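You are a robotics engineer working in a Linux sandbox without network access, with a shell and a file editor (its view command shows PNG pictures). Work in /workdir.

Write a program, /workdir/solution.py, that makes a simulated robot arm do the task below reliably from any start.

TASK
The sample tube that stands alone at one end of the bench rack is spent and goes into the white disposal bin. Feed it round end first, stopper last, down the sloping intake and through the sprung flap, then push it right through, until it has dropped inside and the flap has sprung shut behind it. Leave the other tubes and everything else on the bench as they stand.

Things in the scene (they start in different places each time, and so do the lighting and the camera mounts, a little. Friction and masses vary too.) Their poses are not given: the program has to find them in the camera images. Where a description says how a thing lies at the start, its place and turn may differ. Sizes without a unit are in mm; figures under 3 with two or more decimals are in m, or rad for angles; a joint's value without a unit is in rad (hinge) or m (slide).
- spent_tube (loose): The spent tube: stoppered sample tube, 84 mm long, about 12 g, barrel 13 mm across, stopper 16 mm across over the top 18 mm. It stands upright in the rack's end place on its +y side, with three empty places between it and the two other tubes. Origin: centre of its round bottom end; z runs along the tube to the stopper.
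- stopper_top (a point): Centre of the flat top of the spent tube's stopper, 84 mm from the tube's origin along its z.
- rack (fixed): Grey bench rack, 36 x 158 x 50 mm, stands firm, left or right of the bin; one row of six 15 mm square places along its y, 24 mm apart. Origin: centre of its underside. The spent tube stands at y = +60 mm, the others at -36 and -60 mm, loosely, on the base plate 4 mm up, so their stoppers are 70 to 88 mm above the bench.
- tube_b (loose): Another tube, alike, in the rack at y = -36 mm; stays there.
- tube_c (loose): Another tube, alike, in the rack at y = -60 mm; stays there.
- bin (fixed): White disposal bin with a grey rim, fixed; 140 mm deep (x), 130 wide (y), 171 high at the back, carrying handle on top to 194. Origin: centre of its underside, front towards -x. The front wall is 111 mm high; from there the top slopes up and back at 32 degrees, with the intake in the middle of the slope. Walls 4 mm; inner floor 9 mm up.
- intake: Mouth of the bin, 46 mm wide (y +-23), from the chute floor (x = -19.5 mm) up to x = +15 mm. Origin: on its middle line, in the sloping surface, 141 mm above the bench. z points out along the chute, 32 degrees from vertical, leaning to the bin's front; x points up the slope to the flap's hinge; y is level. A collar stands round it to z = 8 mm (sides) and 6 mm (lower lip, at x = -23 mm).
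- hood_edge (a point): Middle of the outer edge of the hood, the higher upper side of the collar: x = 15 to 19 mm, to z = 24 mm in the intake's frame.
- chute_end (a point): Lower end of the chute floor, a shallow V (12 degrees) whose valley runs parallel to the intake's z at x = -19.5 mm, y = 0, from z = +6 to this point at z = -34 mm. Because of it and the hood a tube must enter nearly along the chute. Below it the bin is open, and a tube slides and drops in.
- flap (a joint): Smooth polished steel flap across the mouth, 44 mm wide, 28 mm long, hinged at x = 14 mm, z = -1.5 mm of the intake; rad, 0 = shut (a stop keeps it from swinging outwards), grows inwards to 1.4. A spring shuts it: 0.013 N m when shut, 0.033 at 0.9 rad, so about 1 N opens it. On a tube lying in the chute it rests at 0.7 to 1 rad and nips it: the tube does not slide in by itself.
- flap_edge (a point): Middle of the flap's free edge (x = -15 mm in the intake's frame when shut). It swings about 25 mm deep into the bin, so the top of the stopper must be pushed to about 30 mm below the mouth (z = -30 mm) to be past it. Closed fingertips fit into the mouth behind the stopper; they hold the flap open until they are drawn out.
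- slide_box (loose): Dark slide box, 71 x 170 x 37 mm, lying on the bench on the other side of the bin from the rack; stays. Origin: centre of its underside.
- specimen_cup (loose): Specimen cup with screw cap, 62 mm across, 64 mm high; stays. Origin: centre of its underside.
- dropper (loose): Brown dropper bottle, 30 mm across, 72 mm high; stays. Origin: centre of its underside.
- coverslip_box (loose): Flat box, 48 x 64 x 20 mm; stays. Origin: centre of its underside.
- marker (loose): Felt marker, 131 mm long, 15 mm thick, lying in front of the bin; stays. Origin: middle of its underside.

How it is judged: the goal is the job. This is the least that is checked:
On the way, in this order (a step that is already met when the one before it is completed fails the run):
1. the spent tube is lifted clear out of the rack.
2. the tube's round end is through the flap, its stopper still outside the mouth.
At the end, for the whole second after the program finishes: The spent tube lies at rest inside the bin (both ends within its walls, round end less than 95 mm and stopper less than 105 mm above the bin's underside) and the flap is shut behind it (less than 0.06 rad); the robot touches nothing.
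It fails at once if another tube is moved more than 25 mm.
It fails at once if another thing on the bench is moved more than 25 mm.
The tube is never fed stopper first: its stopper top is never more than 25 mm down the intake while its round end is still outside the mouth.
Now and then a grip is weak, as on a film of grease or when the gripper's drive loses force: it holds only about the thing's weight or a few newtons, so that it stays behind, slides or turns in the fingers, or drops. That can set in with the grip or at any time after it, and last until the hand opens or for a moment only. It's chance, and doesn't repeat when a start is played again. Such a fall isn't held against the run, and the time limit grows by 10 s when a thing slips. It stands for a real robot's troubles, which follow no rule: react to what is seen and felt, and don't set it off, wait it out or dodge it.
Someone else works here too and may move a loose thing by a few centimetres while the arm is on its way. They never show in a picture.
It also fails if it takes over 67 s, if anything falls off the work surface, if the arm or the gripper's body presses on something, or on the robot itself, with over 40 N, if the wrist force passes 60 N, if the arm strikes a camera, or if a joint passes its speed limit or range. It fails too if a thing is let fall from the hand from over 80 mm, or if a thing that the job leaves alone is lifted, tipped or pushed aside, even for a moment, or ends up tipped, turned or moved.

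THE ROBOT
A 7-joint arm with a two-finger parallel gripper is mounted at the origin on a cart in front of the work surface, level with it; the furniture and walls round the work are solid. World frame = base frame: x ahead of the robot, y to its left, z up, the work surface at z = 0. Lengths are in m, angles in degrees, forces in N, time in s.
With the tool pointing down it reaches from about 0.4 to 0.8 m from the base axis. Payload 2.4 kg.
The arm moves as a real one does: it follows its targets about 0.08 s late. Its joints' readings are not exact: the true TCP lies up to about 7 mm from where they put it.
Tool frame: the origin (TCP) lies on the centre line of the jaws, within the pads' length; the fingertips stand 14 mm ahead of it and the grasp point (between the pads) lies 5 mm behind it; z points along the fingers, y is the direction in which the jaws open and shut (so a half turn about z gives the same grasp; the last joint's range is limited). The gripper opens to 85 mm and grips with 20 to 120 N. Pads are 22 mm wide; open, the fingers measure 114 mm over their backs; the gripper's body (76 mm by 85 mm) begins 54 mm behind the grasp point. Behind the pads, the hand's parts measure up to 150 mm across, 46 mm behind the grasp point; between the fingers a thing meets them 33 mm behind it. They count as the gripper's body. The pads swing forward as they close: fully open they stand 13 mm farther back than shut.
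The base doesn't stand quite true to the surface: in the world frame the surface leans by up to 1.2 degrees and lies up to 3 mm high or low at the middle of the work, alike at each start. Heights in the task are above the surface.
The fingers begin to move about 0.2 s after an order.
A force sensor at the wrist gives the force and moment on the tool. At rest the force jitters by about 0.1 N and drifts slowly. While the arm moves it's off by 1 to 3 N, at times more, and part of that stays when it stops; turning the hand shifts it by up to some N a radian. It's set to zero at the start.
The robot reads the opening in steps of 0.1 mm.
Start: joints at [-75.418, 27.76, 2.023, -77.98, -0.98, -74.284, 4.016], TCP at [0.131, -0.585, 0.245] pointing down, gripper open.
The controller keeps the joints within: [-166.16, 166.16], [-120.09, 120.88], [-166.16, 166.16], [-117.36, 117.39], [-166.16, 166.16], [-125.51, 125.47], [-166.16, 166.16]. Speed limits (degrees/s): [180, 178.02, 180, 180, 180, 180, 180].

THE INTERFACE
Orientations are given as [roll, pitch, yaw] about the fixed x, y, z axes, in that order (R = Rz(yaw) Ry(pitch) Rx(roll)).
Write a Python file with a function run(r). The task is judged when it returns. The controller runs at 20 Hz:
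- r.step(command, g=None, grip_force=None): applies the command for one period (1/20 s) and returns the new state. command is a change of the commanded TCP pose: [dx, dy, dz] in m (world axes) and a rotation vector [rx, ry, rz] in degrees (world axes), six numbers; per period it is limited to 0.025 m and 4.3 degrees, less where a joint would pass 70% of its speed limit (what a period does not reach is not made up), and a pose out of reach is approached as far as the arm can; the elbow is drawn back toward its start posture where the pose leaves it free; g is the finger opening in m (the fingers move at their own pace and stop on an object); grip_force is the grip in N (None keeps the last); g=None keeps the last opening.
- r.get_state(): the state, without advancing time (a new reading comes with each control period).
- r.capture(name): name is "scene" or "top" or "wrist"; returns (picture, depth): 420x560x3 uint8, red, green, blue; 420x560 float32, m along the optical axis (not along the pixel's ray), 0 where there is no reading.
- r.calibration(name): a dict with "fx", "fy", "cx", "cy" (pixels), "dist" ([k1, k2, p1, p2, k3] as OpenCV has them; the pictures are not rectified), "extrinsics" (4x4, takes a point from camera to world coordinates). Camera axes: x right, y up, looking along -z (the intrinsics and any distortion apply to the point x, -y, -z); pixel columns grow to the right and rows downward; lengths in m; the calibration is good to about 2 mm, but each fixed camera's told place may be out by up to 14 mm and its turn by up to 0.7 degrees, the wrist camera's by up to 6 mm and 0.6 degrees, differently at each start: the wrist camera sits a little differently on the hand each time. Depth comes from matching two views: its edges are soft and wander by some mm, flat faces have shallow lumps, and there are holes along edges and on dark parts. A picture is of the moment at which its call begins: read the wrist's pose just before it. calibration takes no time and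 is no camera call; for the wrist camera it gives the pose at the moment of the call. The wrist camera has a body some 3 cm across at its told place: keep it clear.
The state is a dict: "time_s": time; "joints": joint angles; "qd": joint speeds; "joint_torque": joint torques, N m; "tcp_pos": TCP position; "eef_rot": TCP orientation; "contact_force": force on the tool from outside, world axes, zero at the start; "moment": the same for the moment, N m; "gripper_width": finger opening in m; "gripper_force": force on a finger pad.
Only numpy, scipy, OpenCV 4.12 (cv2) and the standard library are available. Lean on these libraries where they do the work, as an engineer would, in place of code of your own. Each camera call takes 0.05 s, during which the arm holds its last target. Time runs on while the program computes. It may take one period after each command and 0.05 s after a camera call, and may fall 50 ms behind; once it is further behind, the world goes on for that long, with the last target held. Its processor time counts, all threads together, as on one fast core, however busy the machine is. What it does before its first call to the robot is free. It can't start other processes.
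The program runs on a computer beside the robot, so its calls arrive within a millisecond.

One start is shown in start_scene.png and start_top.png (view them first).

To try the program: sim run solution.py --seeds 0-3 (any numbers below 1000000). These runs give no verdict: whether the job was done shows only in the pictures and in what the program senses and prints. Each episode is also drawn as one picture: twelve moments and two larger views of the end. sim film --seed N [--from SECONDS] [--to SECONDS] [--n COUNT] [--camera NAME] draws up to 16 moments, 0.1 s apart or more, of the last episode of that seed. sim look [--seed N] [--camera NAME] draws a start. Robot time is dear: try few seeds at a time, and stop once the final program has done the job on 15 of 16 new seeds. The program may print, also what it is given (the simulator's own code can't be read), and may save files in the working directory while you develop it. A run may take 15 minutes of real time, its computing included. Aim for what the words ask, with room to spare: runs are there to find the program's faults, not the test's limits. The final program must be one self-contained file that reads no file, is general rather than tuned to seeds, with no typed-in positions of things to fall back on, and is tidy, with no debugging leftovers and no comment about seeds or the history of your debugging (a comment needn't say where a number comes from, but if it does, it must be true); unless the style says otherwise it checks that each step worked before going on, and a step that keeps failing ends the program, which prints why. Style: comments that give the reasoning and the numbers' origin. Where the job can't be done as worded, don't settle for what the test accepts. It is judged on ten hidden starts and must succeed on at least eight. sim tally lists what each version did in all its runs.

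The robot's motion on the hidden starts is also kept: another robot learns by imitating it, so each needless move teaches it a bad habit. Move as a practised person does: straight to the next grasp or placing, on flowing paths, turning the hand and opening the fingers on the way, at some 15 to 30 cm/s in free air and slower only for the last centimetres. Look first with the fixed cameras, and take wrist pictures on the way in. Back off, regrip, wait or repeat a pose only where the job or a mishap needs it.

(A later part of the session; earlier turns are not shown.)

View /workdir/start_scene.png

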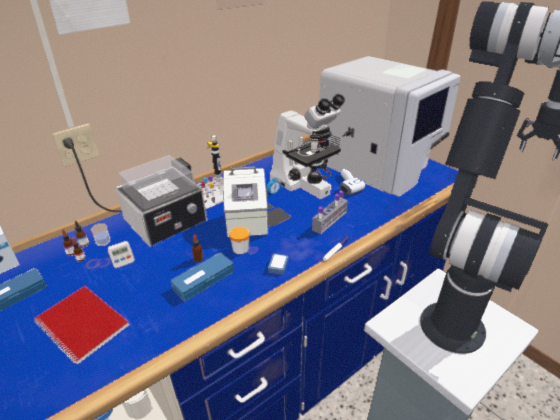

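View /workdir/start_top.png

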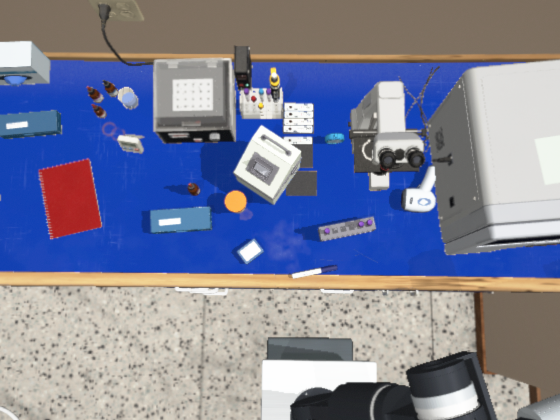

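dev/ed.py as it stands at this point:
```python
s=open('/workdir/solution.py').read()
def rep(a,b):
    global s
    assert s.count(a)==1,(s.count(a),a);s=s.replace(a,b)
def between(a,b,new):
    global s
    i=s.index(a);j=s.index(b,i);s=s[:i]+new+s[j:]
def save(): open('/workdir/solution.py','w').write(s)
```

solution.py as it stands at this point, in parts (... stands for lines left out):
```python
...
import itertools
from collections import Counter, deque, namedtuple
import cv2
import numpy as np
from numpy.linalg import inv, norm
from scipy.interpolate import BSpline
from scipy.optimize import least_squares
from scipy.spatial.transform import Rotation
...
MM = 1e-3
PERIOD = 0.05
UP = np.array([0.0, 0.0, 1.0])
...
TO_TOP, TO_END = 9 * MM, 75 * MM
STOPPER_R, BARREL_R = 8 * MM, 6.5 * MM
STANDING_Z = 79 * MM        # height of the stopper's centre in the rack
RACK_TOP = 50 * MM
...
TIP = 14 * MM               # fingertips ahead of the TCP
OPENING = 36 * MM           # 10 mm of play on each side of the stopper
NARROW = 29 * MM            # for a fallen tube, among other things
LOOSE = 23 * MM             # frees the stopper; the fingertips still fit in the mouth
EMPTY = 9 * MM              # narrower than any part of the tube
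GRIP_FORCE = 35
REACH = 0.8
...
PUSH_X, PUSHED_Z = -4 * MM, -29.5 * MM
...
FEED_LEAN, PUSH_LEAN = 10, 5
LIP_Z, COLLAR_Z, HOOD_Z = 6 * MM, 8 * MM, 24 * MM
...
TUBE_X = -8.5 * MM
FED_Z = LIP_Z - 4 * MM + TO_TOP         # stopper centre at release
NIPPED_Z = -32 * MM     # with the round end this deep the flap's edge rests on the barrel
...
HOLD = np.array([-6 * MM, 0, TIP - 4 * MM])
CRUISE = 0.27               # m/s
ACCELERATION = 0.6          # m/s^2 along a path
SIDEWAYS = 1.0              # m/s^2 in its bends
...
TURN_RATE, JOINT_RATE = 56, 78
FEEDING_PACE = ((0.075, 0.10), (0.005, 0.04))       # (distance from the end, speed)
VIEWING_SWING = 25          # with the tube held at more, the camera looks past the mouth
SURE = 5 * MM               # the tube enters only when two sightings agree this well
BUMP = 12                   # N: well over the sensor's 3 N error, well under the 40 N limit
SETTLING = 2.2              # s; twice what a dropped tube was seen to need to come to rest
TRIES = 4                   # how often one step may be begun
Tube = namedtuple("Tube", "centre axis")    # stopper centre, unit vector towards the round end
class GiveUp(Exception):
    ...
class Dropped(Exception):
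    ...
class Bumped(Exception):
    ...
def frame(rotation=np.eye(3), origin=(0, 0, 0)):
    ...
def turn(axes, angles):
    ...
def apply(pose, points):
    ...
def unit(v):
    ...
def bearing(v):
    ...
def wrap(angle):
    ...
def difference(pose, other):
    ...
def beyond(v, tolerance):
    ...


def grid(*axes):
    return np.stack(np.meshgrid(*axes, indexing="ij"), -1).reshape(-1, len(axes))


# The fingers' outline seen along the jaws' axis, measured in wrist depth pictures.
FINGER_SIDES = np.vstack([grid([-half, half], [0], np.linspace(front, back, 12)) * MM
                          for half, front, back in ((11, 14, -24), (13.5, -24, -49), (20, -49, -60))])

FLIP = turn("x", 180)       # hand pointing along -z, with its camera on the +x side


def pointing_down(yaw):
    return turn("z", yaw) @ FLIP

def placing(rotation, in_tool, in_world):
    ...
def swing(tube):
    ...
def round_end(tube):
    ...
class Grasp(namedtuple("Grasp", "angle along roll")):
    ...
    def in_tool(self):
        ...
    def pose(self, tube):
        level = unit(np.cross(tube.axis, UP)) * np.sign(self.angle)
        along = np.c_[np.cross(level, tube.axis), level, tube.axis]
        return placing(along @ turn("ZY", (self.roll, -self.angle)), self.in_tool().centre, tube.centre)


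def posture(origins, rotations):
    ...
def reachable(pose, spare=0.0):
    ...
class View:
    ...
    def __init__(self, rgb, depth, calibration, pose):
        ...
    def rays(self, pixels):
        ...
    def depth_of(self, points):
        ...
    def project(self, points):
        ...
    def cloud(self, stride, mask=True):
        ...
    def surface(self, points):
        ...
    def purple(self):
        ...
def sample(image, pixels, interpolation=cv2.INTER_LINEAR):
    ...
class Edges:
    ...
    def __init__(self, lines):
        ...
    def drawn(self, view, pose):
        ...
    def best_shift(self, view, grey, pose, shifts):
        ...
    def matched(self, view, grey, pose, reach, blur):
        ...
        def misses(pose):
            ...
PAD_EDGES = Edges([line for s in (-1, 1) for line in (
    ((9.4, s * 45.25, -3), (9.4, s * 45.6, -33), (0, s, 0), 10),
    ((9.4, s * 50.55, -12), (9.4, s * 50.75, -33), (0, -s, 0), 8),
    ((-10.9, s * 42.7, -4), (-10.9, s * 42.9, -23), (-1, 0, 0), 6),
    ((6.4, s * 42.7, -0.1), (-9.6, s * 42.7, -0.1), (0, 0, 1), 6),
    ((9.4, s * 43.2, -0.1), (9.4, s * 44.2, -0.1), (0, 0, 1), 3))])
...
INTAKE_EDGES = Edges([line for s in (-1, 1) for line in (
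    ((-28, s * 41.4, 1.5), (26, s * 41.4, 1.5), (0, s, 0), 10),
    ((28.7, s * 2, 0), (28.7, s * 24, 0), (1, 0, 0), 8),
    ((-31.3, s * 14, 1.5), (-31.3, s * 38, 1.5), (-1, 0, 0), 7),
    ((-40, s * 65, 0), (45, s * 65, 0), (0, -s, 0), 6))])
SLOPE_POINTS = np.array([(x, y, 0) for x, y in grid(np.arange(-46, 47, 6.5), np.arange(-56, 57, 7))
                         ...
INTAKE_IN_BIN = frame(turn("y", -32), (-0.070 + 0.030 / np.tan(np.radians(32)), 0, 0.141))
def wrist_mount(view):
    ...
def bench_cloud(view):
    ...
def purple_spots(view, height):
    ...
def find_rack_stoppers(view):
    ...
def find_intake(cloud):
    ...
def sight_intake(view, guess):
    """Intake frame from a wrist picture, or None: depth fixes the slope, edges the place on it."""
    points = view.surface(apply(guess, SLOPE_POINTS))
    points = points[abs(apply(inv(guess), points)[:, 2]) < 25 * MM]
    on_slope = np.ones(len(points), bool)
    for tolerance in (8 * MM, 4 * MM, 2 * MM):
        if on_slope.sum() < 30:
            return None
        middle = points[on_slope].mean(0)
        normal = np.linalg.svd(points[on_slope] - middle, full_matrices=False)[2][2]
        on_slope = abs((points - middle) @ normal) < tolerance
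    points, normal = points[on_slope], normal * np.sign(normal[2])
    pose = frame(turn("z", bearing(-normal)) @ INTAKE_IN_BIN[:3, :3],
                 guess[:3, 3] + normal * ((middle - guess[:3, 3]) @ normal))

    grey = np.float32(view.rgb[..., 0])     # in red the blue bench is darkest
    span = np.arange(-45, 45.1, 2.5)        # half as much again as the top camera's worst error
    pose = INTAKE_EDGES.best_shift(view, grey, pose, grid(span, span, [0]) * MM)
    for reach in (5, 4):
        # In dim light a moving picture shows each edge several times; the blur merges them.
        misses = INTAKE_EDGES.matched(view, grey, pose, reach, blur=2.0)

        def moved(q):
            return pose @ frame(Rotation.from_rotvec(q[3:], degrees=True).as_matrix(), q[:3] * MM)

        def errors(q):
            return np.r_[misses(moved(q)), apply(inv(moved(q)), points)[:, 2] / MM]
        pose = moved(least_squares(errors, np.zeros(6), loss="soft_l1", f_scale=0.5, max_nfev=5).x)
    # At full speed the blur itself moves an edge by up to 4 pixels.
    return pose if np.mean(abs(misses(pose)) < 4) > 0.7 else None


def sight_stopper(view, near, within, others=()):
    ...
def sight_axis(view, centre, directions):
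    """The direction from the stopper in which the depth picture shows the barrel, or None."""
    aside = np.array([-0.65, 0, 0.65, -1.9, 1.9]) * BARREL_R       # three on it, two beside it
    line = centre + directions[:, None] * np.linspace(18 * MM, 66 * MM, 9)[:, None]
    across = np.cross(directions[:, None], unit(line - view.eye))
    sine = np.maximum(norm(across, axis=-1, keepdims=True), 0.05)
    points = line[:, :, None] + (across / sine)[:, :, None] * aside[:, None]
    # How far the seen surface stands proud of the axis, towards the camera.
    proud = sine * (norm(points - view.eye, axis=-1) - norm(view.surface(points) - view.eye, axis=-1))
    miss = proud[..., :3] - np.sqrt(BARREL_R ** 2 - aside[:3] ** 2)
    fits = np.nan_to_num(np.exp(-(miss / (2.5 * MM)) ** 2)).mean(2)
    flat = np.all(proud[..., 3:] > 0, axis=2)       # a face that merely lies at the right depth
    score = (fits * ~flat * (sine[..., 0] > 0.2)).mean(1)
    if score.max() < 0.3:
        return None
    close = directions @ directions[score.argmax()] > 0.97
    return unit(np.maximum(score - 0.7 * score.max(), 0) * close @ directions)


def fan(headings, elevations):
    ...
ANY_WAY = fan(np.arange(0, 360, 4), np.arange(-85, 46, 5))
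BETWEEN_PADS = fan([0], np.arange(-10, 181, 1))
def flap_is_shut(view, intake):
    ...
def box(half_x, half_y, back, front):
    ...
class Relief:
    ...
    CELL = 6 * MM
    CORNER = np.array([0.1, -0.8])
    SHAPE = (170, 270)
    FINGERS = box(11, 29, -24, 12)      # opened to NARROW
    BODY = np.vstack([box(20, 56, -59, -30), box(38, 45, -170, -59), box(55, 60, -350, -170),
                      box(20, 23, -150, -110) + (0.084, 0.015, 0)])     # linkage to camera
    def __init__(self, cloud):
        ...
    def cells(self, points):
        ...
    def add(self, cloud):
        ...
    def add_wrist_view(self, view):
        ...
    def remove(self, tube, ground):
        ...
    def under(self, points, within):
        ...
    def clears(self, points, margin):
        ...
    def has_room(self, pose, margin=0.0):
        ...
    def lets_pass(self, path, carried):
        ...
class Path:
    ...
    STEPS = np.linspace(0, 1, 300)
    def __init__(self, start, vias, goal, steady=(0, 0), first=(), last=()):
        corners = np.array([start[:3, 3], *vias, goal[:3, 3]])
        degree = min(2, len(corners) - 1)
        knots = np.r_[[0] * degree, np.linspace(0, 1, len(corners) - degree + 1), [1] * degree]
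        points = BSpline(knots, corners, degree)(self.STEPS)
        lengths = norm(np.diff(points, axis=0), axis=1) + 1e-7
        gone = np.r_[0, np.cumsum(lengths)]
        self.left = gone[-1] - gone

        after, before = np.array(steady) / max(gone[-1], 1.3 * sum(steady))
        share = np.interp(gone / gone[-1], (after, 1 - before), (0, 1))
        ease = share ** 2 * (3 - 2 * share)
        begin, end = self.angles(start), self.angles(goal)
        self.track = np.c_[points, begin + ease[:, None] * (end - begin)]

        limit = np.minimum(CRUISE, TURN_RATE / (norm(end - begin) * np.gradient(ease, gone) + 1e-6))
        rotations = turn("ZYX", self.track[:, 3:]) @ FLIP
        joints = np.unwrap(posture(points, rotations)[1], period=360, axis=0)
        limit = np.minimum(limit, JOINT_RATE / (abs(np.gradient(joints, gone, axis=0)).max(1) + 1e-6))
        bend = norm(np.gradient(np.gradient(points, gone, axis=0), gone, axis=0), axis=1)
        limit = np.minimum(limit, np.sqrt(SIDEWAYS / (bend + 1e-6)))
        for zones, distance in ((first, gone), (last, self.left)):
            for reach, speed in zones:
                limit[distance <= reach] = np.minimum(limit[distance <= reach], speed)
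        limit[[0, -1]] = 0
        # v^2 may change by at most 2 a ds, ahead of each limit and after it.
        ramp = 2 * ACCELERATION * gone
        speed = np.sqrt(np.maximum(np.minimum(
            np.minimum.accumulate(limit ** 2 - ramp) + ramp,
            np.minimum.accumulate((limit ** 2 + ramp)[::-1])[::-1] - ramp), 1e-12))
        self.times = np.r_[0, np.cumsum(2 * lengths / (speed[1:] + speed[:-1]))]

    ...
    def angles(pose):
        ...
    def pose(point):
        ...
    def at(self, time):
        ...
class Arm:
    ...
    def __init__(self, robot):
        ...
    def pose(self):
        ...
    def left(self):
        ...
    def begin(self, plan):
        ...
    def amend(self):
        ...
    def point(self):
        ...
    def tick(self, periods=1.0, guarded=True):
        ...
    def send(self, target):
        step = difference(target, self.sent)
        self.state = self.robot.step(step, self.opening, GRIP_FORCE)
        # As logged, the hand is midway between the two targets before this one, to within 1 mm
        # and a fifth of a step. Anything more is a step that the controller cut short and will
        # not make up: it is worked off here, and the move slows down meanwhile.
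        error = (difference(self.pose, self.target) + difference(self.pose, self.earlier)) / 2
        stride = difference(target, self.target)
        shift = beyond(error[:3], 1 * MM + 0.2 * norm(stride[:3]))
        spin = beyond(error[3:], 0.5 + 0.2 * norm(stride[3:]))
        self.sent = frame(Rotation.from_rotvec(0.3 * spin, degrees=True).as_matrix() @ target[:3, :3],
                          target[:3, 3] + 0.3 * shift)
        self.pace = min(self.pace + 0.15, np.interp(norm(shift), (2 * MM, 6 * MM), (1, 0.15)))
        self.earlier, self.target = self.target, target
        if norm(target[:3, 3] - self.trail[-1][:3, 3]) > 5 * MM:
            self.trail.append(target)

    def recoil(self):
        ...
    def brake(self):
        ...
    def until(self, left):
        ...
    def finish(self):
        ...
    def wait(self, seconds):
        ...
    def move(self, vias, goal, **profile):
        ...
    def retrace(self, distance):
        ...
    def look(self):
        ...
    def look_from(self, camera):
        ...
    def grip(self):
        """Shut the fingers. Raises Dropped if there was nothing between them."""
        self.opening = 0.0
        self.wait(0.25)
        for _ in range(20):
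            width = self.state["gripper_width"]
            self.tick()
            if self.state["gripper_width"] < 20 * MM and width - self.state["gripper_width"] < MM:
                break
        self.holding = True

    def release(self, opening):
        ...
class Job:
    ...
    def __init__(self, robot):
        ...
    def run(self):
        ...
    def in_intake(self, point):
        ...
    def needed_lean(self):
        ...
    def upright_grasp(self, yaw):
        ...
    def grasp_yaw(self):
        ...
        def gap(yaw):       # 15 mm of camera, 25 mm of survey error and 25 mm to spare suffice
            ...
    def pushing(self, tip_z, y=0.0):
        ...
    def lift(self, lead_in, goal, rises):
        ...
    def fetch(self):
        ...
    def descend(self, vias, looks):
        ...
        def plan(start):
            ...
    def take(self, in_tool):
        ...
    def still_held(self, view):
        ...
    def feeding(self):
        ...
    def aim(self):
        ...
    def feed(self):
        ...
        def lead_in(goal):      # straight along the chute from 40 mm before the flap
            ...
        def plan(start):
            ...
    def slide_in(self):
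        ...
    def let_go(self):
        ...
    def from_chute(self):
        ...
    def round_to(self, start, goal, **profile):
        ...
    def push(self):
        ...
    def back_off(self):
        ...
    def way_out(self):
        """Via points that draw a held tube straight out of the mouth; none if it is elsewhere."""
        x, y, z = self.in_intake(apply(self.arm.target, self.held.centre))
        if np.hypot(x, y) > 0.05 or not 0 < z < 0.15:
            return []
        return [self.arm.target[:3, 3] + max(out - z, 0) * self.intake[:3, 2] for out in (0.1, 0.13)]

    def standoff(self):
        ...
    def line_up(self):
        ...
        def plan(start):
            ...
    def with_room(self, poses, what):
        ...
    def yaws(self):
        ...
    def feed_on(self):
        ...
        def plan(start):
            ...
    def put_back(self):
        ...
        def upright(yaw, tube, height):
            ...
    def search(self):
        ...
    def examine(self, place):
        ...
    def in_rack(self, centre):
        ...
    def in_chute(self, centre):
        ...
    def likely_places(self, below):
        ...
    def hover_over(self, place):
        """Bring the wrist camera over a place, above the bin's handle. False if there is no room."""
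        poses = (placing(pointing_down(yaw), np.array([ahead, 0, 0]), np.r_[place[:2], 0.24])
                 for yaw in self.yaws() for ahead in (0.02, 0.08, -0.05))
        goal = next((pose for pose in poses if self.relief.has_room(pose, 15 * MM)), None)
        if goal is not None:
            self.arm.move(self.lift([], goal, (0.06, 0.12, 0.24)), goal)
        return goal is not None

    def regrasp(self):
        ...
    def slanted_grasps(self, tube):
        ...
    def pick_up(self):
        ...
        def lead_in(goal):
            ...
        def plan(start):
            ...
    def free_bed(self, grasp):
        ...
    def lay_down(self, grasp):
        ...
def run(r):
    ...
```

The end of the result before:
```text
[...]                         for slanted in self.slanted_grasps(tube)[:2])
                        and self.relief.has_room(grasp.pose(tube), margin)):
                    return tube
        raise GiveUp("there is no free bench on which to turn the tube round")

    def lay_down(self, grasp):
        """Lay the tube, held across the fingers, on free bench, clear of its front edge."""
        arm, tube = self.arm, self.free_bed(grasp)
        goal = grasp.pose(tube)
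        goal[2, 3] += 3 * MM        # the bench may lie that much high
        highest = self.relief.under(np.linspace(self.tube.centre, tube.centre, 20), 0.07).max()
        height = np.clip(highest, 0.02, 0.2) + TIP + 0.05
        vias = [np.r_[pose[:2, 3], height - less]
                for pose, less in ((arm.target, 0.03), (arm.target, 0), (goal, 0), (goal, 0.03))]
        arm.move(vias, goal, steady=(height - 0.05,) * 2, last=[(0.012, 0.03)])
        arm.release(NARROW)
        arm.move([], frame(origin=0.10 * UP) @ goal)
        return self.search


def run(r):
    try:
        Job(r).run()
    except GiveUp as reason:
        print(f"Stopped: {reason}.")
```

```bash
cd /workdir && cat dev/rec.py | head -80; cat dev/drop.py; awk 'length>100{print FILENAME": "FNR": "length}' solution.py; sim run dev/rec.py --seeds 50-53
```

```text
import sys,os,pickle,time,traceback
sys.path.insert(0,'/workdir')
import numpy as np, solution as S
class Proxy:
    def __init__(s,r,hook=None): s.r=r;s.log=[];s.shots=[];s.hook=hook;s.job=None
    def step(s,c,g=None,f=None):
        if s.hook: g,f=s.hook(s,g,f)
        st=s.r.step(c,g,f);s.log.append((st,np.array(c),g,s.job.arm.target.copy() if s.job else None,s.job.intake.copy() if s.job else None));return st
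    def get_state(s): return s.r.get_state()
    def calibration(s,n): return s.r.calibration(n)
    def capture(s,n):
        st=s.r.get_state();o=s.r.capture(n);s.shots.append((n,st,o,s.r.calibration(n)));return o
def traced(name):
    f=getattr(S.Job,name)
    def g(self,*a,**k):
        print('%.2f %s'%(self.arm.state['time_s'],name),np.round(self.tube.centre*1e3),np.round(self.tube.axis,2));return f(self,*a,**k)
    g.__name__=name;g.orig=f;setattr(S.Job,name,g)
if not hasattr(S.Job.feed,'orig'):
    for n in 'fetch feed feed_on push back_off put_back search regrasp pick_up lay_down line_up hover_over'.split(): traced(n)
    _sh=S.Job.still_held
    def sh(self,v):
        o=_sh(self,v)
        if self.held is not self.gripped or not o: print('  %.2f held'%self.arm.state['time_s'],o,np.round(self.held.centre*1e3,1),round(S.swing(self.held),1))
        return o
    S.Job.still_held=sh
    _si=S.sight_intake
    def si(v,g):
        o=_si(v,g);print('  intake',None if o is None else (np.round((S.inv(g)@o)[:3,3]*1e3,1),round(S.bearing(o[:3,0]),1)));return o
    S.sight_intake=si
def go(r,hook=None):
    p=Proxy(r,hook)
    try:
        p.job=S.Job(p);p.job.run()
    except S.GiveUp as e: print('GIVEUP',e)
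    except Exception: traceback.print_exc()
    name='/workdir/data/run_%d_%d.pkl'%(p.job.place[0]*1e3,p.job.intake[1,3]*1e3);print(name,"lean %.0f yaw %.0f"%(p.job.lean,p.job.yaw),"j4 %.1f"%min(s[0]["joints"][3] for s in p.log))
    pickle.dump(dict(log=p.log,shots=p.shots,mount=p.job.arm.mount,intake=p.job.intake),open(name,'wb'))
def run(r): go(r)
import sys,json
sys.path.insert(0,'/workdir/dev')
import numpy as np, rec
def run(r):
    cfg=json.load(open('/workdir/dev/cfg.json'));st={'t':None,'L':None,'done':False}
    def hook(p,g,f):
        j=p.job
        if j is None or st['done']: return g,f
        a=j.arm
        if st['t'] is None and a.holding and a.left>.2 and st['L'] is None: st['L']=a.left;st['at']=np.random.default_rng().uniform(*cfg['at'])
        if st['t'] is None and st['L'] and (a.left<st['at'] if cfg.get('abs') else a.left<st['L']*(1-st['at'])): st['t']=a.state['time_s'];print('INDUCED at',round(st['t'],2),round(st['at'],3))
        if st['t'] is not None:
            if a.state['time_s']<st['t']+cfg['dur'] and g==0: return cfg['g'],f
            st['done']=True
        return g,f
    rec.go(r,hook)
solution.py: 128: 102
solution.py: 169: 104
solution.py: 450: 102
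solution.py: 581: 102
solution.py: 675: 102
solution.py: 1042: 101
solution.py: 1200: 101
seed 50: ran (12.3 s)
  peaks (forces smoothed over 0.04 s; joint_speed as a share of its limit): {'wrist_N': 2.51, 'joint_speed': 0.52}
  printed:
    0.00 fetch [429. -81.  79.] [-0. -0. -1.]
    3.70 feed [447. -66.  80.] [-0. -0. -1.]
      intake (array([-4.2,  3.9,  3.2]), np.float64(-9.3))
      intake (array([-1.1, -0.6, -0.4]), np.float64(-9.3))
      intake (array([ 0.1, -1.7, -0.2]), np.float64(-9.3))
      6.70 held True [-5.6 -0.   7.7] 1.8
    7.05 push [596. 208. 147.] [ 0.52 -0.08 -0.85]
      intake (array([-0.3, -0.2,  0.2]), np.float64(-9.4))
    The tube has gone in and the flap is shut.
    /workdir/data/run_446_206.pkl lean 2 yaw -10 j4 -113.7
seed 51: ran (15.35 s)
  peaks (forces smoothed over 0.04 s; joint_speed as a share of its limit): {'wrist_N': 2.93, 'joint_speed': 0.38}
  printed:
    0.00 fetch [508. 378.  79.] [-0. -0. -1.]
    5.35 feed [508. 374.  77.] [-0. -0. -1.]
      intake (array([-6.4,  4.4, -1.2]), np.float64(-30.5))
      intake (array([10.5, -0.7,  0.2]), np.float64(-30.4))
    7.65 line_up [508. 374.  77.] [-0. -0. -1.]
      intake (array([ 0.1, -0. , -0.2]), np.float64(-30.4))
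      intake (array([ 0. , -0.3, -0. ]), np.float64(-30.3))
    10.15 push [633.  65. 147.] [ 0.46 -0.27 -0.85]
      intake (array([-0.2, -0.3, -0.4]), np.float64(-30.3))
    The tube has gone in and the flap is shut.
    /workdir/data/run_508_58.pkl lean 0 yaw -33 j4 -111.9
seed 52: ran (12.15 s)
  peaks (forces smoothed over 0.04 s; joint_speed as a share of its limit): {'wrist_N': 2.61, 'joint_speed': 0.54}
  printed:
    0.00 fetch [ 464. -132.   79.] [-0. -0. -1.]
    3.60 feed [ 461. -111.   82.] [-0. -0. -1.]
      intake (array([-5.1,  3.2,  5.3]), np.float64(-36.5))
      intake (array([-0.2, -0.2, -0.7]), np.float64(-36.7))
      intake (array([ 0.4, -0. , -0.5]), np.float64(-36.6))
    6.95 push [590. 131. 147.] [ 0.42 -0.32 -0.85]
      intake (array([ 0.5, -0. , -0.3]), np.float64(-36.5))
    The tube has gone in and the flap is shut.
    /workdir/data/run_461_122.pkl lean 0 yaw -37 j4 -111.2
seed 53: ran (14.2 s)
  peaks (forces smoothed over 0.04 s; joint_speed as a share of its limit): {'wrist_N': 2.73, 'joint_speed': 0.44}
  printed:
    0.00 fetch [492. 463.  79.] [-0. -0. -1.]
    5.70 feed [494. 480.  77.] [-0. -0. -1.]
      intake (array([ 1.5, -0.8, -0.7]), np.float64(-10.4))
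      intake (array([ 0.7, -0.6, -0. ]), np.float64(-10.1))
      intake (array([ 0.3, -0.4, -0.3]), np.float64(-10.3))
    9.00 push [588. 183. 146.] [ 0.52 -0.1  -0.85]
      intake (array([-0.1, -0.2, -0.3]), np.float64(-10.2))
    The tube has gone in and the flap is shut.
    /workdir/data/run_493_180.pkl lean 3 yaw -11 j4 -108.9
seed 50 drawn, picture: /workdir/pics/film_69_50.png
seed 51 drawn, picture: /workdir/pics/film_69_51.png
seed 52 drawn, picture: /workdir/pics/film_69_52.png
seed 53 drawn, picture: /workdir/pics/film_69_53.png
4 run
```

```bash
cd /workdir && cat dev/show.py; python3 dev/show.py data/run_508_58.pkl 6.0 8.0 4
```

View /workdir/pics/w.png

```text
import sys;sys.path.insert(0,'/workdir')
from solution import *
import pickle
np.set_printoptions(precision=1,suppress=True,linewidth=190)
d=pickle.load(open(sys.argv[1],'rb'));t0,t1=map(float,sys.argv[2:4]);I=d['intake'];k=int(sys.argv[4]) if len(sys.argv)>4 else 1
tcp=lambda s:frame(turn('xyz',s['eef_rot']),s['tcp_pos']);last=None
for s,c,g,T,_ in d['log'][::k]:
    v=0 if last is None else norm(s['tcp_pos']-last['tcp_pos'])/(s['time_s']-last['time_s']);last=s
    if t0<=s['time_s']<=t1 and T is not None: print('%.2f'%s['time_s'],s['tcp_pos']*1e3,'tipI',apply(inv(I)@tcp(s),(0,0,TIP))*1e3,'F_I',s['contact_force']@I[:3,:3],'v%.0f w%.1f g%s f%.0f'%(v*100,s['gripper_width']*1e3,g,s['gripper_force']))
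L=[]
for n,s,(rgb,dep),cal in d['shots']:
    if n=='wrist' and t0<=s['time_s']<=t1:
        im=rgb[...,::-1].copy();cv2.putText(im,'%.2f'%s['time_s'],(5,20),0,.7,(0,255,255),2);L.append(im)
L=L[:12]
while len(L)%3: L.append(L[0]*0)
if L: cv2.imwrite('pics/w.png',np.vstack([np.hstack(L[i:i+3]) for i in range(0,len(L),3)]))
6.00 [514.6 371.3 167.9] tipI [-222.1  204.5  153.7] F_I [-1.1  1.1  0.2] v20 w14.0 g0.0 f34
6.20 [516.3 355.4 208.5] tipI [-192.5  191.5  183.1] F_I [-0.2  1.   0.3] v22 w14.0 g0.0 f34
6.40 [527.2 308.7 235.9] tipI [-150.   156.8  188.7] F_I [-0.2 -0.2 -0.1] v28 w14.0 g0.0 f34
6.60 [537.9 256.5 248.7] tipI [-112.8  117.1  180.4] F_I [ 0.4 -0.3 -0.1] v27 w14.0 g0.0 f34
6.80 [549.3 202.8 256.7] tipI [-75.4  76.4 166.5] F_I [ 0.8 -0.8  0.9] v28 w14.0 g0.0 f34
7.05 [561.7 150.  262.3] tipI [-37.6  37.  150.5] F_I [1.2 2.8 1.4] v22 w14.0 g0.0 f34
7.25 [569.5 113.1 254.2] tipI [-18.5   9.2 130. ] F_I [-0.8 -0.4  1. ] v19 w14.0 g0.0 f34
7.50 [583.7  96.6 232.9] tipI [-12.    2.4 101. ] F_I [-0.3  0.3  0. ] v12 w14.0 g0.0 f34
7.70 [591.1  90.1 221.6] tipI [-9.7  0.4 86.2] F_I [-0.2  0.6 -0.2] v8 w14.0 g0.0 f34
7.90 [587.7  91.3 229.6] tipI [-8.5 -0.4 94.9] F_I [-1.2 -0.3 -0.8] v4 w14.0 g0.0 f34
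```

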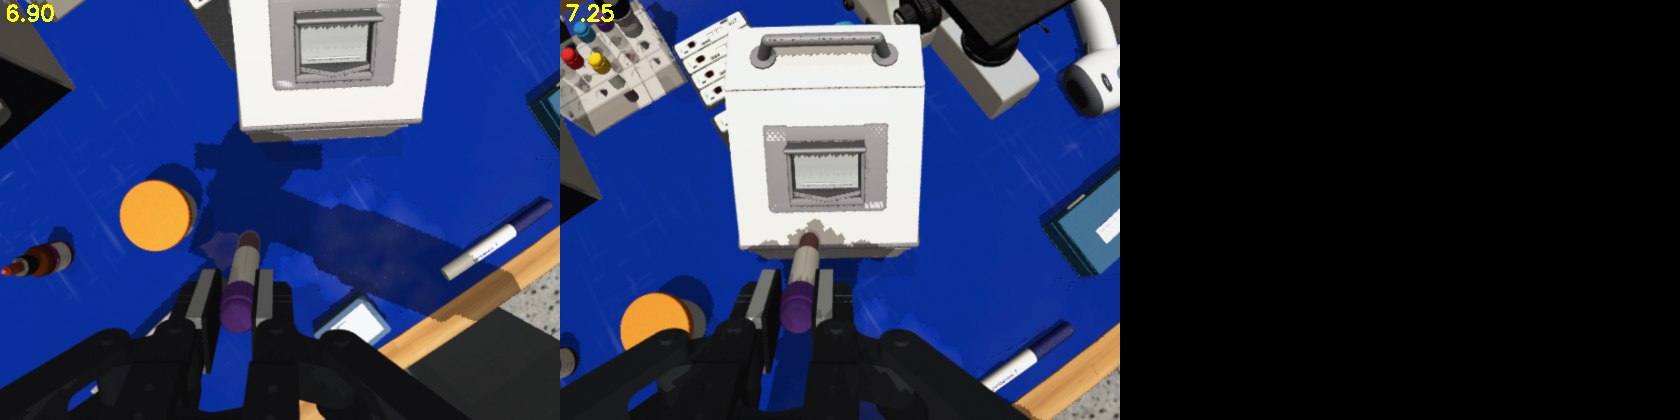

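```bash
cd /workdir && cat > dev/t12.py <<'E'
import sys,glob,os,pickle;sys.path.insert(0,'/workdir')
from solution import *
np.set_printoptions(precision=1,suppress=True,linewidth=190)
tcp=lambda s:frame(turn('xyz',s['eef_rot']),s['tcp_pos'])
rng=np.random.default_rng(0);rows=[]
for f in sorted(glob.glob('data/run_*.pkl'),key=os.path.getmtime):
    d=pickle.load(open(f,'rb'));I=d['intake']
    if 'mount' not in d: continue
    for n,s,(rgb,dep),cal in d['shots']:
        if n!='wrist' or not 10e-3<s['gripper_width']<18e-3: continue
        tip=apply(inv(I)@tcp(s),(0,0,TIP))
        if norm(tip)>0.24 or tip[2]<0.09: continue
        v=View(rgb,dep,cal,tcp(s)@d['mount'])
        for k in range(3):
            g=frame(origin=np.r_[rng.normal(0,.008,2),0])@I
            o=sight_intake(v,g)
            true=v.project(apply(I,(0.0287,0,0)))
            if o is None: rows.append((true[1],np.nan,np.nan,f));continue
            rows.append((true[1],v.project(apply(o,(0.0287,0,0)))[1],norm((inv(I)@o)[:2,3])*1e3,f))
rows.sort(key=lambda r:r[0])
for r in rows:
    if r[0]<45 or not r[2]<4: print('%.0f %.0f %.1f %s'%r)
print(len(rows))
E
python3 dev/t12.py
```

```text
-106 nan nan data/run_457_151.pkl
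-106 nan nan data/run_457_151.pkl
-106 nan nan data/run_457_151.pkl
-57 nan nan data/run_457_151.pkl
-57 nan nan data/run_457_151.pkl
-57 nan nan data/run_457_151.pkl
-57 nan nan data/run_457_151.pkl
-57 nan nan data/run_457_151.pkl
-57 nan nan data/run_457_151.pkl
-54 nan nan data/run_520_138.pkl
-54 nan nan data/run_520_138.pkl
-54 nan nan data/run_520_138.pkl
-29 nan nan data/run_457_151.pkl
-29 nan nan data/run_457_151.pkl
-29 nan nan data/run_457_151.pkl
-29 nan nan data/run_457_151.pkl
-29 nan nan data/run_457_151.pkl
-29 nan nan data/run_457_151.pkl
-28 nan nan data/run_457_151.pkl
-28 nan nan data/run_457_151.pkl
-28 nan nan data/run_457_151.pkl
-8 10 10.5 data/run_508_58.pkl
-8 nan nan data/run_508_58.pkl
-8 10 10.4 data/run_508_58.pkl
13 15 1.3 data/run_468_67.pkl
13 15 1.2 data/run_468_67.pkl
13 15 1.3 data/run_468_67.pkl
18 21 1.9 data/run_452_164.pkl
18 21 1.8 data/run_452_164.pkl
18 21 1.8 data/run_452_164.pkl
21 25 2.4 data/run_463_228.pkl
21 25 2.5 data/run_463_228.pkl
21 25 2.5 data/run_463_228.pkl
21 21 0.3 data/run_435_244.pkl
21 21 0.3 data/run_435_244.pkl
21 21 0.3 data/run_435_244.pkl
21 24 1.7 data/run_485_82.pkl
21 24 1.8 data/run_485_82.pkl
21 24 1.8 data/run_485_82.pkl
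36 nan nan data/run_485_81.pkl
36 36 0.3 data/run_485_81.pkl
36 nan nan data/run_485_81.pkl
42 44 1.3 data/run_520_138.pkl
42 45 1.6 data/run_520_138.pkl
42 45 1.6 data/run_520_138.pkl
113 nan nan data/run_409_57.pkl
113 nan nan data/run_409_57.pkl
113 nan nan data/run_409_57.pkl
117 nan nan data/run_409_57.pkl
117 nan nan data/run_409_57.pkl
117 nan nan data/run_409_57.pkl
117 nan nan data/run_410_57.pkl
117 nan nan data/run_410_57.pkl
117 nan nan data/run_410_57.pkl
130 nan nan data/run_472_58.pkl
130 nan nan data/run_472_58.pkl
130 nan nan data/run_472_58.pkl
148 nan nan data/run_463_169.pkl
148 nan nan data/run_463_169.pkl
148 nan nan data/run_463_169.pkl
149 nan nan data/run_472_56.pkl
149 nan nan data/run_472_56.pkl
149 nan nan data/run_472_56.pkl
300 nan nan data/run_472_58.pkl
300 nan nan data/run_472_58.pkl
300 nan nan data/run_472_58.pkl
301 nan nan data/run_472_58.pkl
301 nan nan data/run_472_58.pkl
301 nan nan data/run_472_58.pkl
301 nan nan data/run_472_58.pkl
301 nan nan data/run_472_58.pkl
301 nan nan data/run_472_58.pkl
303 nan nan data/run_472_58.pkl
303 nan nan data/run_472_58.pkl
303 nan nan data/run_472_58.pkl
311 nan nan data/run_409_57.pkl
311 nan nan data/run_409_57.pkl
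311 nan nan data/run_409_57.pkl
316 nan nan data/run_409_57.pkl
316 nan nan data/run_409_57.pkl
316 nan nan data/run_409_57.pkl
246
```

```bash
cd /workdir/dev && cat > edit12.py <<'E'
from ed import *
rep('''    # At full speed the blur itself moves an edge by up to 4 pixels.
''','''    # With the plate's upper border out of the picture, the hood can pass for it, 10 mm lower.
    if view.project(apply(pose, (45 * MM, 0, 0)))[1] < 0:
        return None
    # At full speed the blur itself moves an edge by up to 4 pixels.
''')
rep('''FINGER_SIDES = np.vstack([grid([-half, half], [0], np.linspace(front, back, 12)) * MM
                          for half, front, back in ((11, 14, -24), (13.5, -24, -49), (20, -49, -60))])''',
'''FINGER_SIDES = np.vstack([
    grid([-half, half], [0], np.linspace(front, back, 12)) * MM
    for half, front, back in ((11, 14, -24), (13.5, -24, -49), (20, -49, -60))])''')
rep('''        return placing(along @ turn("ZY", (self.roll, -self.angle)), self.in_tool().centre, tube.centre)''',
'''        rotation = along @ turn("ZY", (self.roll, -self.angle))
        return placing(rotation, self.in_tool().centre, tube.centre)''')
rep('''    proud = sine * (norm(points - view.eye, axis=-1) - norm(view.surface(points) - view.eye, axis=-1))''',
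'''    seen = view.surface(points)
    proud = sine * (norm(points - view.eye, axis=-1) - norm(seen - view.eye, axis=-1))''')
rep('''        limit = np.minimum(limit, JOINT_RATE / (abs(np.gradient(joints, gone, axis=0)).max(1) + 1e-6))''',
'''        busiest = abs(np.gradient(joints, gone, axis=0)).max(1)
        limit = np.minimum(limit, JOINT_RATE / (busiest + 1e-6))''')
rep('''        self.sent = frame(Rotation.from_rotvec(0.3 * spin, degrees=True).as_matrix() @ target[:3, :3],
                          target[:3, 3] + 0.3 * shift)''',
'''        twist = Rotation.from_rotvec(0.3 * spin, degrees=True).as_matrix()
        self.sent = frame(twist @ target[:3, :3], target[:3, 3] + 0.3 * shift)''')
rep('''        return [self.arm.target[:3, 3] + max(out - z, 0) * self.intake[:3, 2] for out in (0.1, 0.13)]''',
'''        here = self.arm.target[:3, 3]
        return [here + max(out - z, 0) * self.intake[:3, 2] for out in (0.1, 0.13)]''')
rep('''"""Bring the wrist camera over a place, above the bin's handle. False if there is no room."""''',
'''"""Bring the wrist camera over a place, above the bin's handle. False if out of room."""''')
rep('''"""Shut the fingers. Raises Dropped if there was nothing between them."""''',
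'''"""Shut the fingers. From now on every period checks that something is between them."""''')
save()
E
python3 edit12.py && cd .. && awk 'length>100{print FILENAME": "FNR": "length}' solution.py; cat > dev/t13.py <<'E'
import sys,glob,os,pickle;sys.path.insert(0,'/workdir')
from solution import *
tcp=lambda s:frame(turn('xyz',s['eef_rot']),s['tcp_pos'])
rows=[]
for f in sorted(glob.glob('data/run_*.pkl'),key=os.path.getmtime)[-14:]:
    d=pickle.load(open(f,'rb'));I=d['intake'];out=[]
    for n,s,(rgb,dep),cal in d['shots']:
        if n!='wrist': continue
        tip=apply(inv(I)@tcp(s),(0,0,TIP))
        if norm(tip)>0.24: continue
        v=View(rgb,dep,cal,tcp(s)@d['mount'])
        out.append('%.0f:%.0f%s'%(tip[2]*1e3,v.project(apply(I,(0.045,0,0)))[1],'' if sight_intake(v,I) is not None else '*'))
    print(f,' '.join(out))
E
python3 dev/t13.py
```

```text
data/run_529_62.pkl 144:12 145:13 -6:677* -73:522* -73:521* -84:219* 124:48 84:39 34:166 62:145 17:172 16:176 60:153
data/run_444_209.pkl 112:44* 112:43* -50:706* -32:643* -32:643* 123:54 84:41 34:160 58:145 17:168 47:150 48:152 44:154 13:171 16:172 60:150
data/run_463_228.pkl 141:-232* 150:-9* 131:108 74:138 17:162 16:162 60:142
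data/run_435_244.pkl 162:-277* 157:-7* 131:112 74:147 17:171 16:169 61:149
data/run_501_106.pkl 40:285* 38:285* 131:101 129:118 73:139 18:160 16:161 60:140
data/run_445_114.pkl 133:38 128:119 73:143 18:171 16:173 60:148
data/run_468_67.pkl 130:-128* 147:-17* 129:88 72:130 16:174 15:184 60:148
data/run_468_35.pkl 23:247* 24:245* 124:81 126:100 70:125 15:172 14:182 60:144
data/run_449_71.pkl 132:48 127:115 71:135 15:162 16:162 60:138
data/run_470_154.pkl 118:116 123:127 68:144 14:163 15:162 61:143
data/run_493_180.pkl 125:-161* 142:24 130:102 70:136 14:165 16:166 60:141
data/run_508_58.pkl 161:-37* 130:100 127:130 70:143 16:166 16:166 60:145
data/run_461_122.pkl 110:143 123:140 70:155 15:176 16:175 61:153
data/run_446_206.pkl 133:68 127:123 69:143 15:171 21:168 60:146
```

```bash
cd /workdir && echo '{"abs":1,"at":[0.07,0.10],"dur":1.5,"g":0.0157}' > dev/cfg.json && sim run dev/drop.py --seeds 54-55
```

```text
seed 54: ran (14.15 s, 0.05 s of it while the program computed)
  peaks (forces smoothed over 0.04 s; joint_speed as a share of its limit): {'wrist_N': 2.84, 'joint_speed': 0.4}
  printed:
    0.00 fetch [506. 445.  79.] [-0. -0. -1.]
    5.70 feed [492. 459.  77.] [-0. -0. -1.]
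      intake (array([ 1.9,  3. , -0.3]), np.float64(-20.3))
      intake (array([ 0.2,  0.5, -0.1]), np.float64(-20.3))
    INDUCED at 7.7 0.096
      intake (array([-0.5,  0.3, -0.1]), np.float64(-20.3))
      8.60 held True [-6.3 -0.   9. ] -4.6
    8.95 push [573. 158. 147.] [ 0.43 -0.17 -0.89]
      intake (array([-0.6, -0.1,  0.2]), np.float64(-20.4))
    The tube has gone in and the flap is shut.
    /workdir/data/run_492_153.pkl lean 0 yaw -23 j4 -111.5
seed 55: ran (13.95 s)
  peaks (forces smoothed over 0.04 s; joint_speed as a share of its limit): {'wrist_N': 2.46, 'joint_speed': 0.38}
  printed:
    0.00 fetch [422. 462.  79.] [-0. -0. -1.]
    5.60 feed [430. 465.  76.] [-0. -0. -1.]
      intake None
      intake (array([-0.6,  4. , -2.2]), np.float64(-29.9))
      intake (array([ 0.4, -0.2,  0. ]), np.float64(-29.8))
    INDUCED at 7.55 0.085
      intake (array([0.9, 0.2, 0.1]), np.float64(-30.0))
    8.75 push [570. 194. 145.] [ 0.45 -0.27 -0.85]
      intake (array([0.6, 0.2, 0. ]), np.float64(-30.1))
    The tube has gone in and the flap is shut.
    /workdir/data/run_430_187.pkl lean 0 yaw -36 j4 -112.2
seed 54 drawn, picture: /workdir/pics/film_71_54.png
seed 55 drawn, picture: /workdir/pics/film_71_55.png
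2 run
```

```bash
cd /workdir && echo '{"abs":1,"at":[0.04,0.075],"dur":2.0,"g":0.0175}' > dev/cfg.json && sim run dev/drop.py --seeds 56-58
```

```text
seed 56: ran (14.25 s)
  peaks (forces smoothed over 0.04 s; joint_speed as a share of its limit): {'wrist_N': 2.76, 'joint_speed': 0.37}
  printed:
    0.00 fetch [ 496. -151.   79.] [-0. -0. -1.]
    3.65 feed [ 489. -134.   80.] [-0. -0. -1.]
      intake (array([-2.4,  4.6,  2. ]), np.float64(-16.1))
      intake (array([ 0. , -0.6, -0.2]), np.float64(-16.2))
    INDUCED at 5.85 0.049
      intake (array([ 0.1, -0.2,  0. ]), np.float64(-16.3))
      6.40 held False [-11.5  -0.  -15.8] 3.6
    6.75 feed_on [601.  72. 165.] [ 0.54 -0.16 -0.83]
    9.05 push [618.  67. 146.] [ 0.51 -0.15 -0.85]
      intake (array([-0.2,  0.2, -0.2]), np.float64(-16.1))
    The tube has gone in and the flap is shut.
    /workdir/data/run_488_63.pkl lean 1 yaw -33 j4 -113.1
seed 57: ran (14.1 s)
  peaks (forces smoothed over 0.04 s; joint_speed as a share of its limit): {'wrist_N': 3.77, 'joint_speed': 0.4}
  printed:
    0.00 fetch [483. 457.  79.] [-0. -0. -1.]
    5.65 feed [472. 467.  76.] [-0. -0. -1.]
      intake None
      intake (array([ 1.5, -0.5, -1.9]), np.float64(-27.2))
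      intake (array([ 0.5, -0.1,  0.1]), np.float64(-27.2))
    INDUCED at 7.8 0.074
      intake (array([ 0.5, -0.1, -0.2]), np.float64(-27.1))
      8.55 held False [-6.  0. 10.] 0.0
    8.90 push [597. 174. 146.] [ 0.47 -0.24 -0.85]
      intake (array([ 0.4, -0.1, -0.3]), np.float64(-27.3))
    The tube has gone in and the flap is shut.
    /workdir/data/run_471_167.pkl lean 0 yaw -24 j4 -110.3
seed 58: ran (15.75 s)
  peaks (forces smoothed over 0.04 s; joint_speed as a share of its limit): {'wrist_N': 2.61, 'joint_speed': 0.39}
  printed:
    0.00 fetch [535. 362.  79.] [-0. -0. -1.]
    5.35 feed [529. 376.  76.] [-0. -0. -1.]
      intake None
      intake (array([ 5.1, -6.9, -4.9]), np.float64(-30.3))
      intake (array([ 0.1, -0.2, -0.2]), np.float64(-30.3))
    INDUCED at 7.45 0.052
      intake (array([0.7, 0.1, 0.3]), np.float64(-30.6))
      8.00 held False [ -9.9  -0.  -14.5] 0.5
    8.35 feed_on [575. 133. 164.] [ 0.45 -0.28 -0.85]
    10.55 push [589. 125. 145.] [ 0.45 -0.28 -0.85]
      intake (array([0.3, 0.1, 0.2]), np.float64(-30.3))
    The tube has gone in and the flap is shut.
    /workdir/data/run_529_118.pkl lean 0 yaw -35 j4 -109.0
seed 56 drawn, picture: /workdir/pics/film_74_56.png
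seed 57 drawn, picture: /workdir/pics/film_74_57.png
seed 58 drawn, picture: /workdir/pics/film_74_58.png
3 run
```

```bash
cd /workdir && python3 dev/show.py data/run_471_167.pkl 7.6 12 3
```

View /workdir/pics/w.png

```text
7.75 [551.4 198.1 237.3] tipI [ -4.1   0.6 102.3] F_I [ 1.3  0.1 -0.3] v14 w14.0 g0.0 f34
7.90 [561.2 192.3 217.4] tipI [-4.9 -0.2 79.4] F_I [ 1.1 -0.3 -0.8] v15 w14.0 g0.0175 f34
8.10 [571.6 187.3 201.1] tipI [-3.7  0.2 59.5] F_I [ 0.4 -0.7  0.2] v10 w17.5 g0.0175 f0
8.25 [579.  183.8 188.8] tipI [-3.3  0.5 44.7] F_I [ 0.8 -0.5  0. ] v10 w17.5 g0.0175 f0
8.40 [586.  179.1 175.4] tipI [-3.3 -0.4 28.9] F_I [ 0.8 -0.3  0. ] v11 w17.5 g0.0175 f0
8.55 [593.  175.4 163.2] tipI [-3.  -0.4 14.4] F_I [ 0.6 -0.3 -0.7] v10 w17.5 g0.0175 f0
8.75 [596.8 173.1 156.9] tipI [-2.5 -0.7  6.7] F_I [ 0.5 -0.  -0.8] v4 w17.5 g0.023 f0
8.90 [597.2 173.2 157.7] tipI [-1.9 -0.4  7.3] F_I [ 0.7 -0.3 -0.2] v1 w22.4 g0.023 f0
9.05 [595.7 174.7 158.4] tipI [-3.2  0.2  8.9] F_I [ 0.8 -0.1 -1.1] v1 w23.0 g0.023 f0
9.25 [588.7 180.4 172.1] tipI [-3.5  2.1 25.2] F_I [0.9 0.4 0.3] v8 w23.0 g0.0 f0
9.40 [586.7 180.2 173.8] tipI [-4.   0.9 27.5] F_I [ 0.8 -0.1 -0.2] v2 w23.0 g0.0 f0
9.55 [586.1 178.1 172.3] tipI [-4.4 -1.2 26.1] F_I [ 0.5 -0.4 -0.3] v2 w2.2 g0.0 f0
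9.70 [587.9 177.5 167.2] tipI [-5.5 -0.9 20.7] F_I [ 0.6 -0.5  0.3] v4 w0.0 g0.0 f0
9.85 [593.8 174.6 154.9] tipI [-6.5 -0.7  6.8] F_I [ 0.1 -0.5 -0.3] v9 w0.0 g0.0 f0
10.00 [601.  170.9 144.1] tipI [-5.3 -0.7 -6.7] F_I [ 0.7 -0.4  2.8] v9 w-0.0 g0.0 f1
10.15 [607.3 168.  133.8] tipI [ -4.9  -0.3 -19. ] F_I [-0.7  0.3  1.5] v8 w-0.0 g0.0 f1
10.30 [610.4 165.8 129. ] tipI [ -4.2  -0.8 -25.2] F_I [-1.1 -0.3  1.4] v4 w-0.0 g0.0 f1
10.45 [612.8 164.6 126.3] tipI [ -3.3  -0.7 -28.8] F_I [-1.1  0.1  0.7] v2 w-0.0 g0.0 f1
10.60 [613.2 163.9 125.4] tipI [ -3.2  -1.2 -30. ] F_I [-1.1  0.1 -1. ] v1 w0.0 g0.0 f1
10.75 [610.5 165.6 128.4] tipI [ -4.4  -1.  -25.7] F_I [-1.3 -0.2 -2. ] v3 w0.0 g0.0 f1
10.90 [603.5 171.1 144. ] tipI [-3.5  0.6 -7.9] F_I [-1.  -0.2 -0.5] v12 w0.0 g0.0 f0
11.05 [594.6 175.4 161.3] tipI [-2.7  0.4 12.1] F_I [ 0.7 -1.3 -1.1] v13 w0.0 g0.0 f0
11.20 [582.3 181.2 182.9] tipI [-2.9 -0.3 37.5] F_I [ 1.6 -0.5  0.5] v17 w0.0 g0.0 f0
11.35 [573.2 185.8 198.7] tipI [-3.2 -0.4 56.3] F_I [ 0.5 -0.4  0.5] v13 w0.0 g0.0 f0
11.50 [570.6 187.5 201.5] tipI [-4.4 -0.1 60.3] F_I [ 0.9 -0.2 -0.1] v3 w0.0 g0.0 f0
11.70 [570.9 187.1 200.9] tipI [-4.3 -0.3 59.7] F_I [ 0.8 -0.2 -0.2] v0 w0.0 g0.0 f0
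11.85 [571.  186.9 200.9] tipI [-4.1 -0.5 59.5] F_I [ 0.9 -0.1 -0.4] v0 w0.0 g0.0 f0
12.00 [570.9 187.  201. ] tipI [-4.2 -0.4 59.6] F_I [ 0.9 -0.2 -0.5] v0 w0.0 g0.0 f0
```

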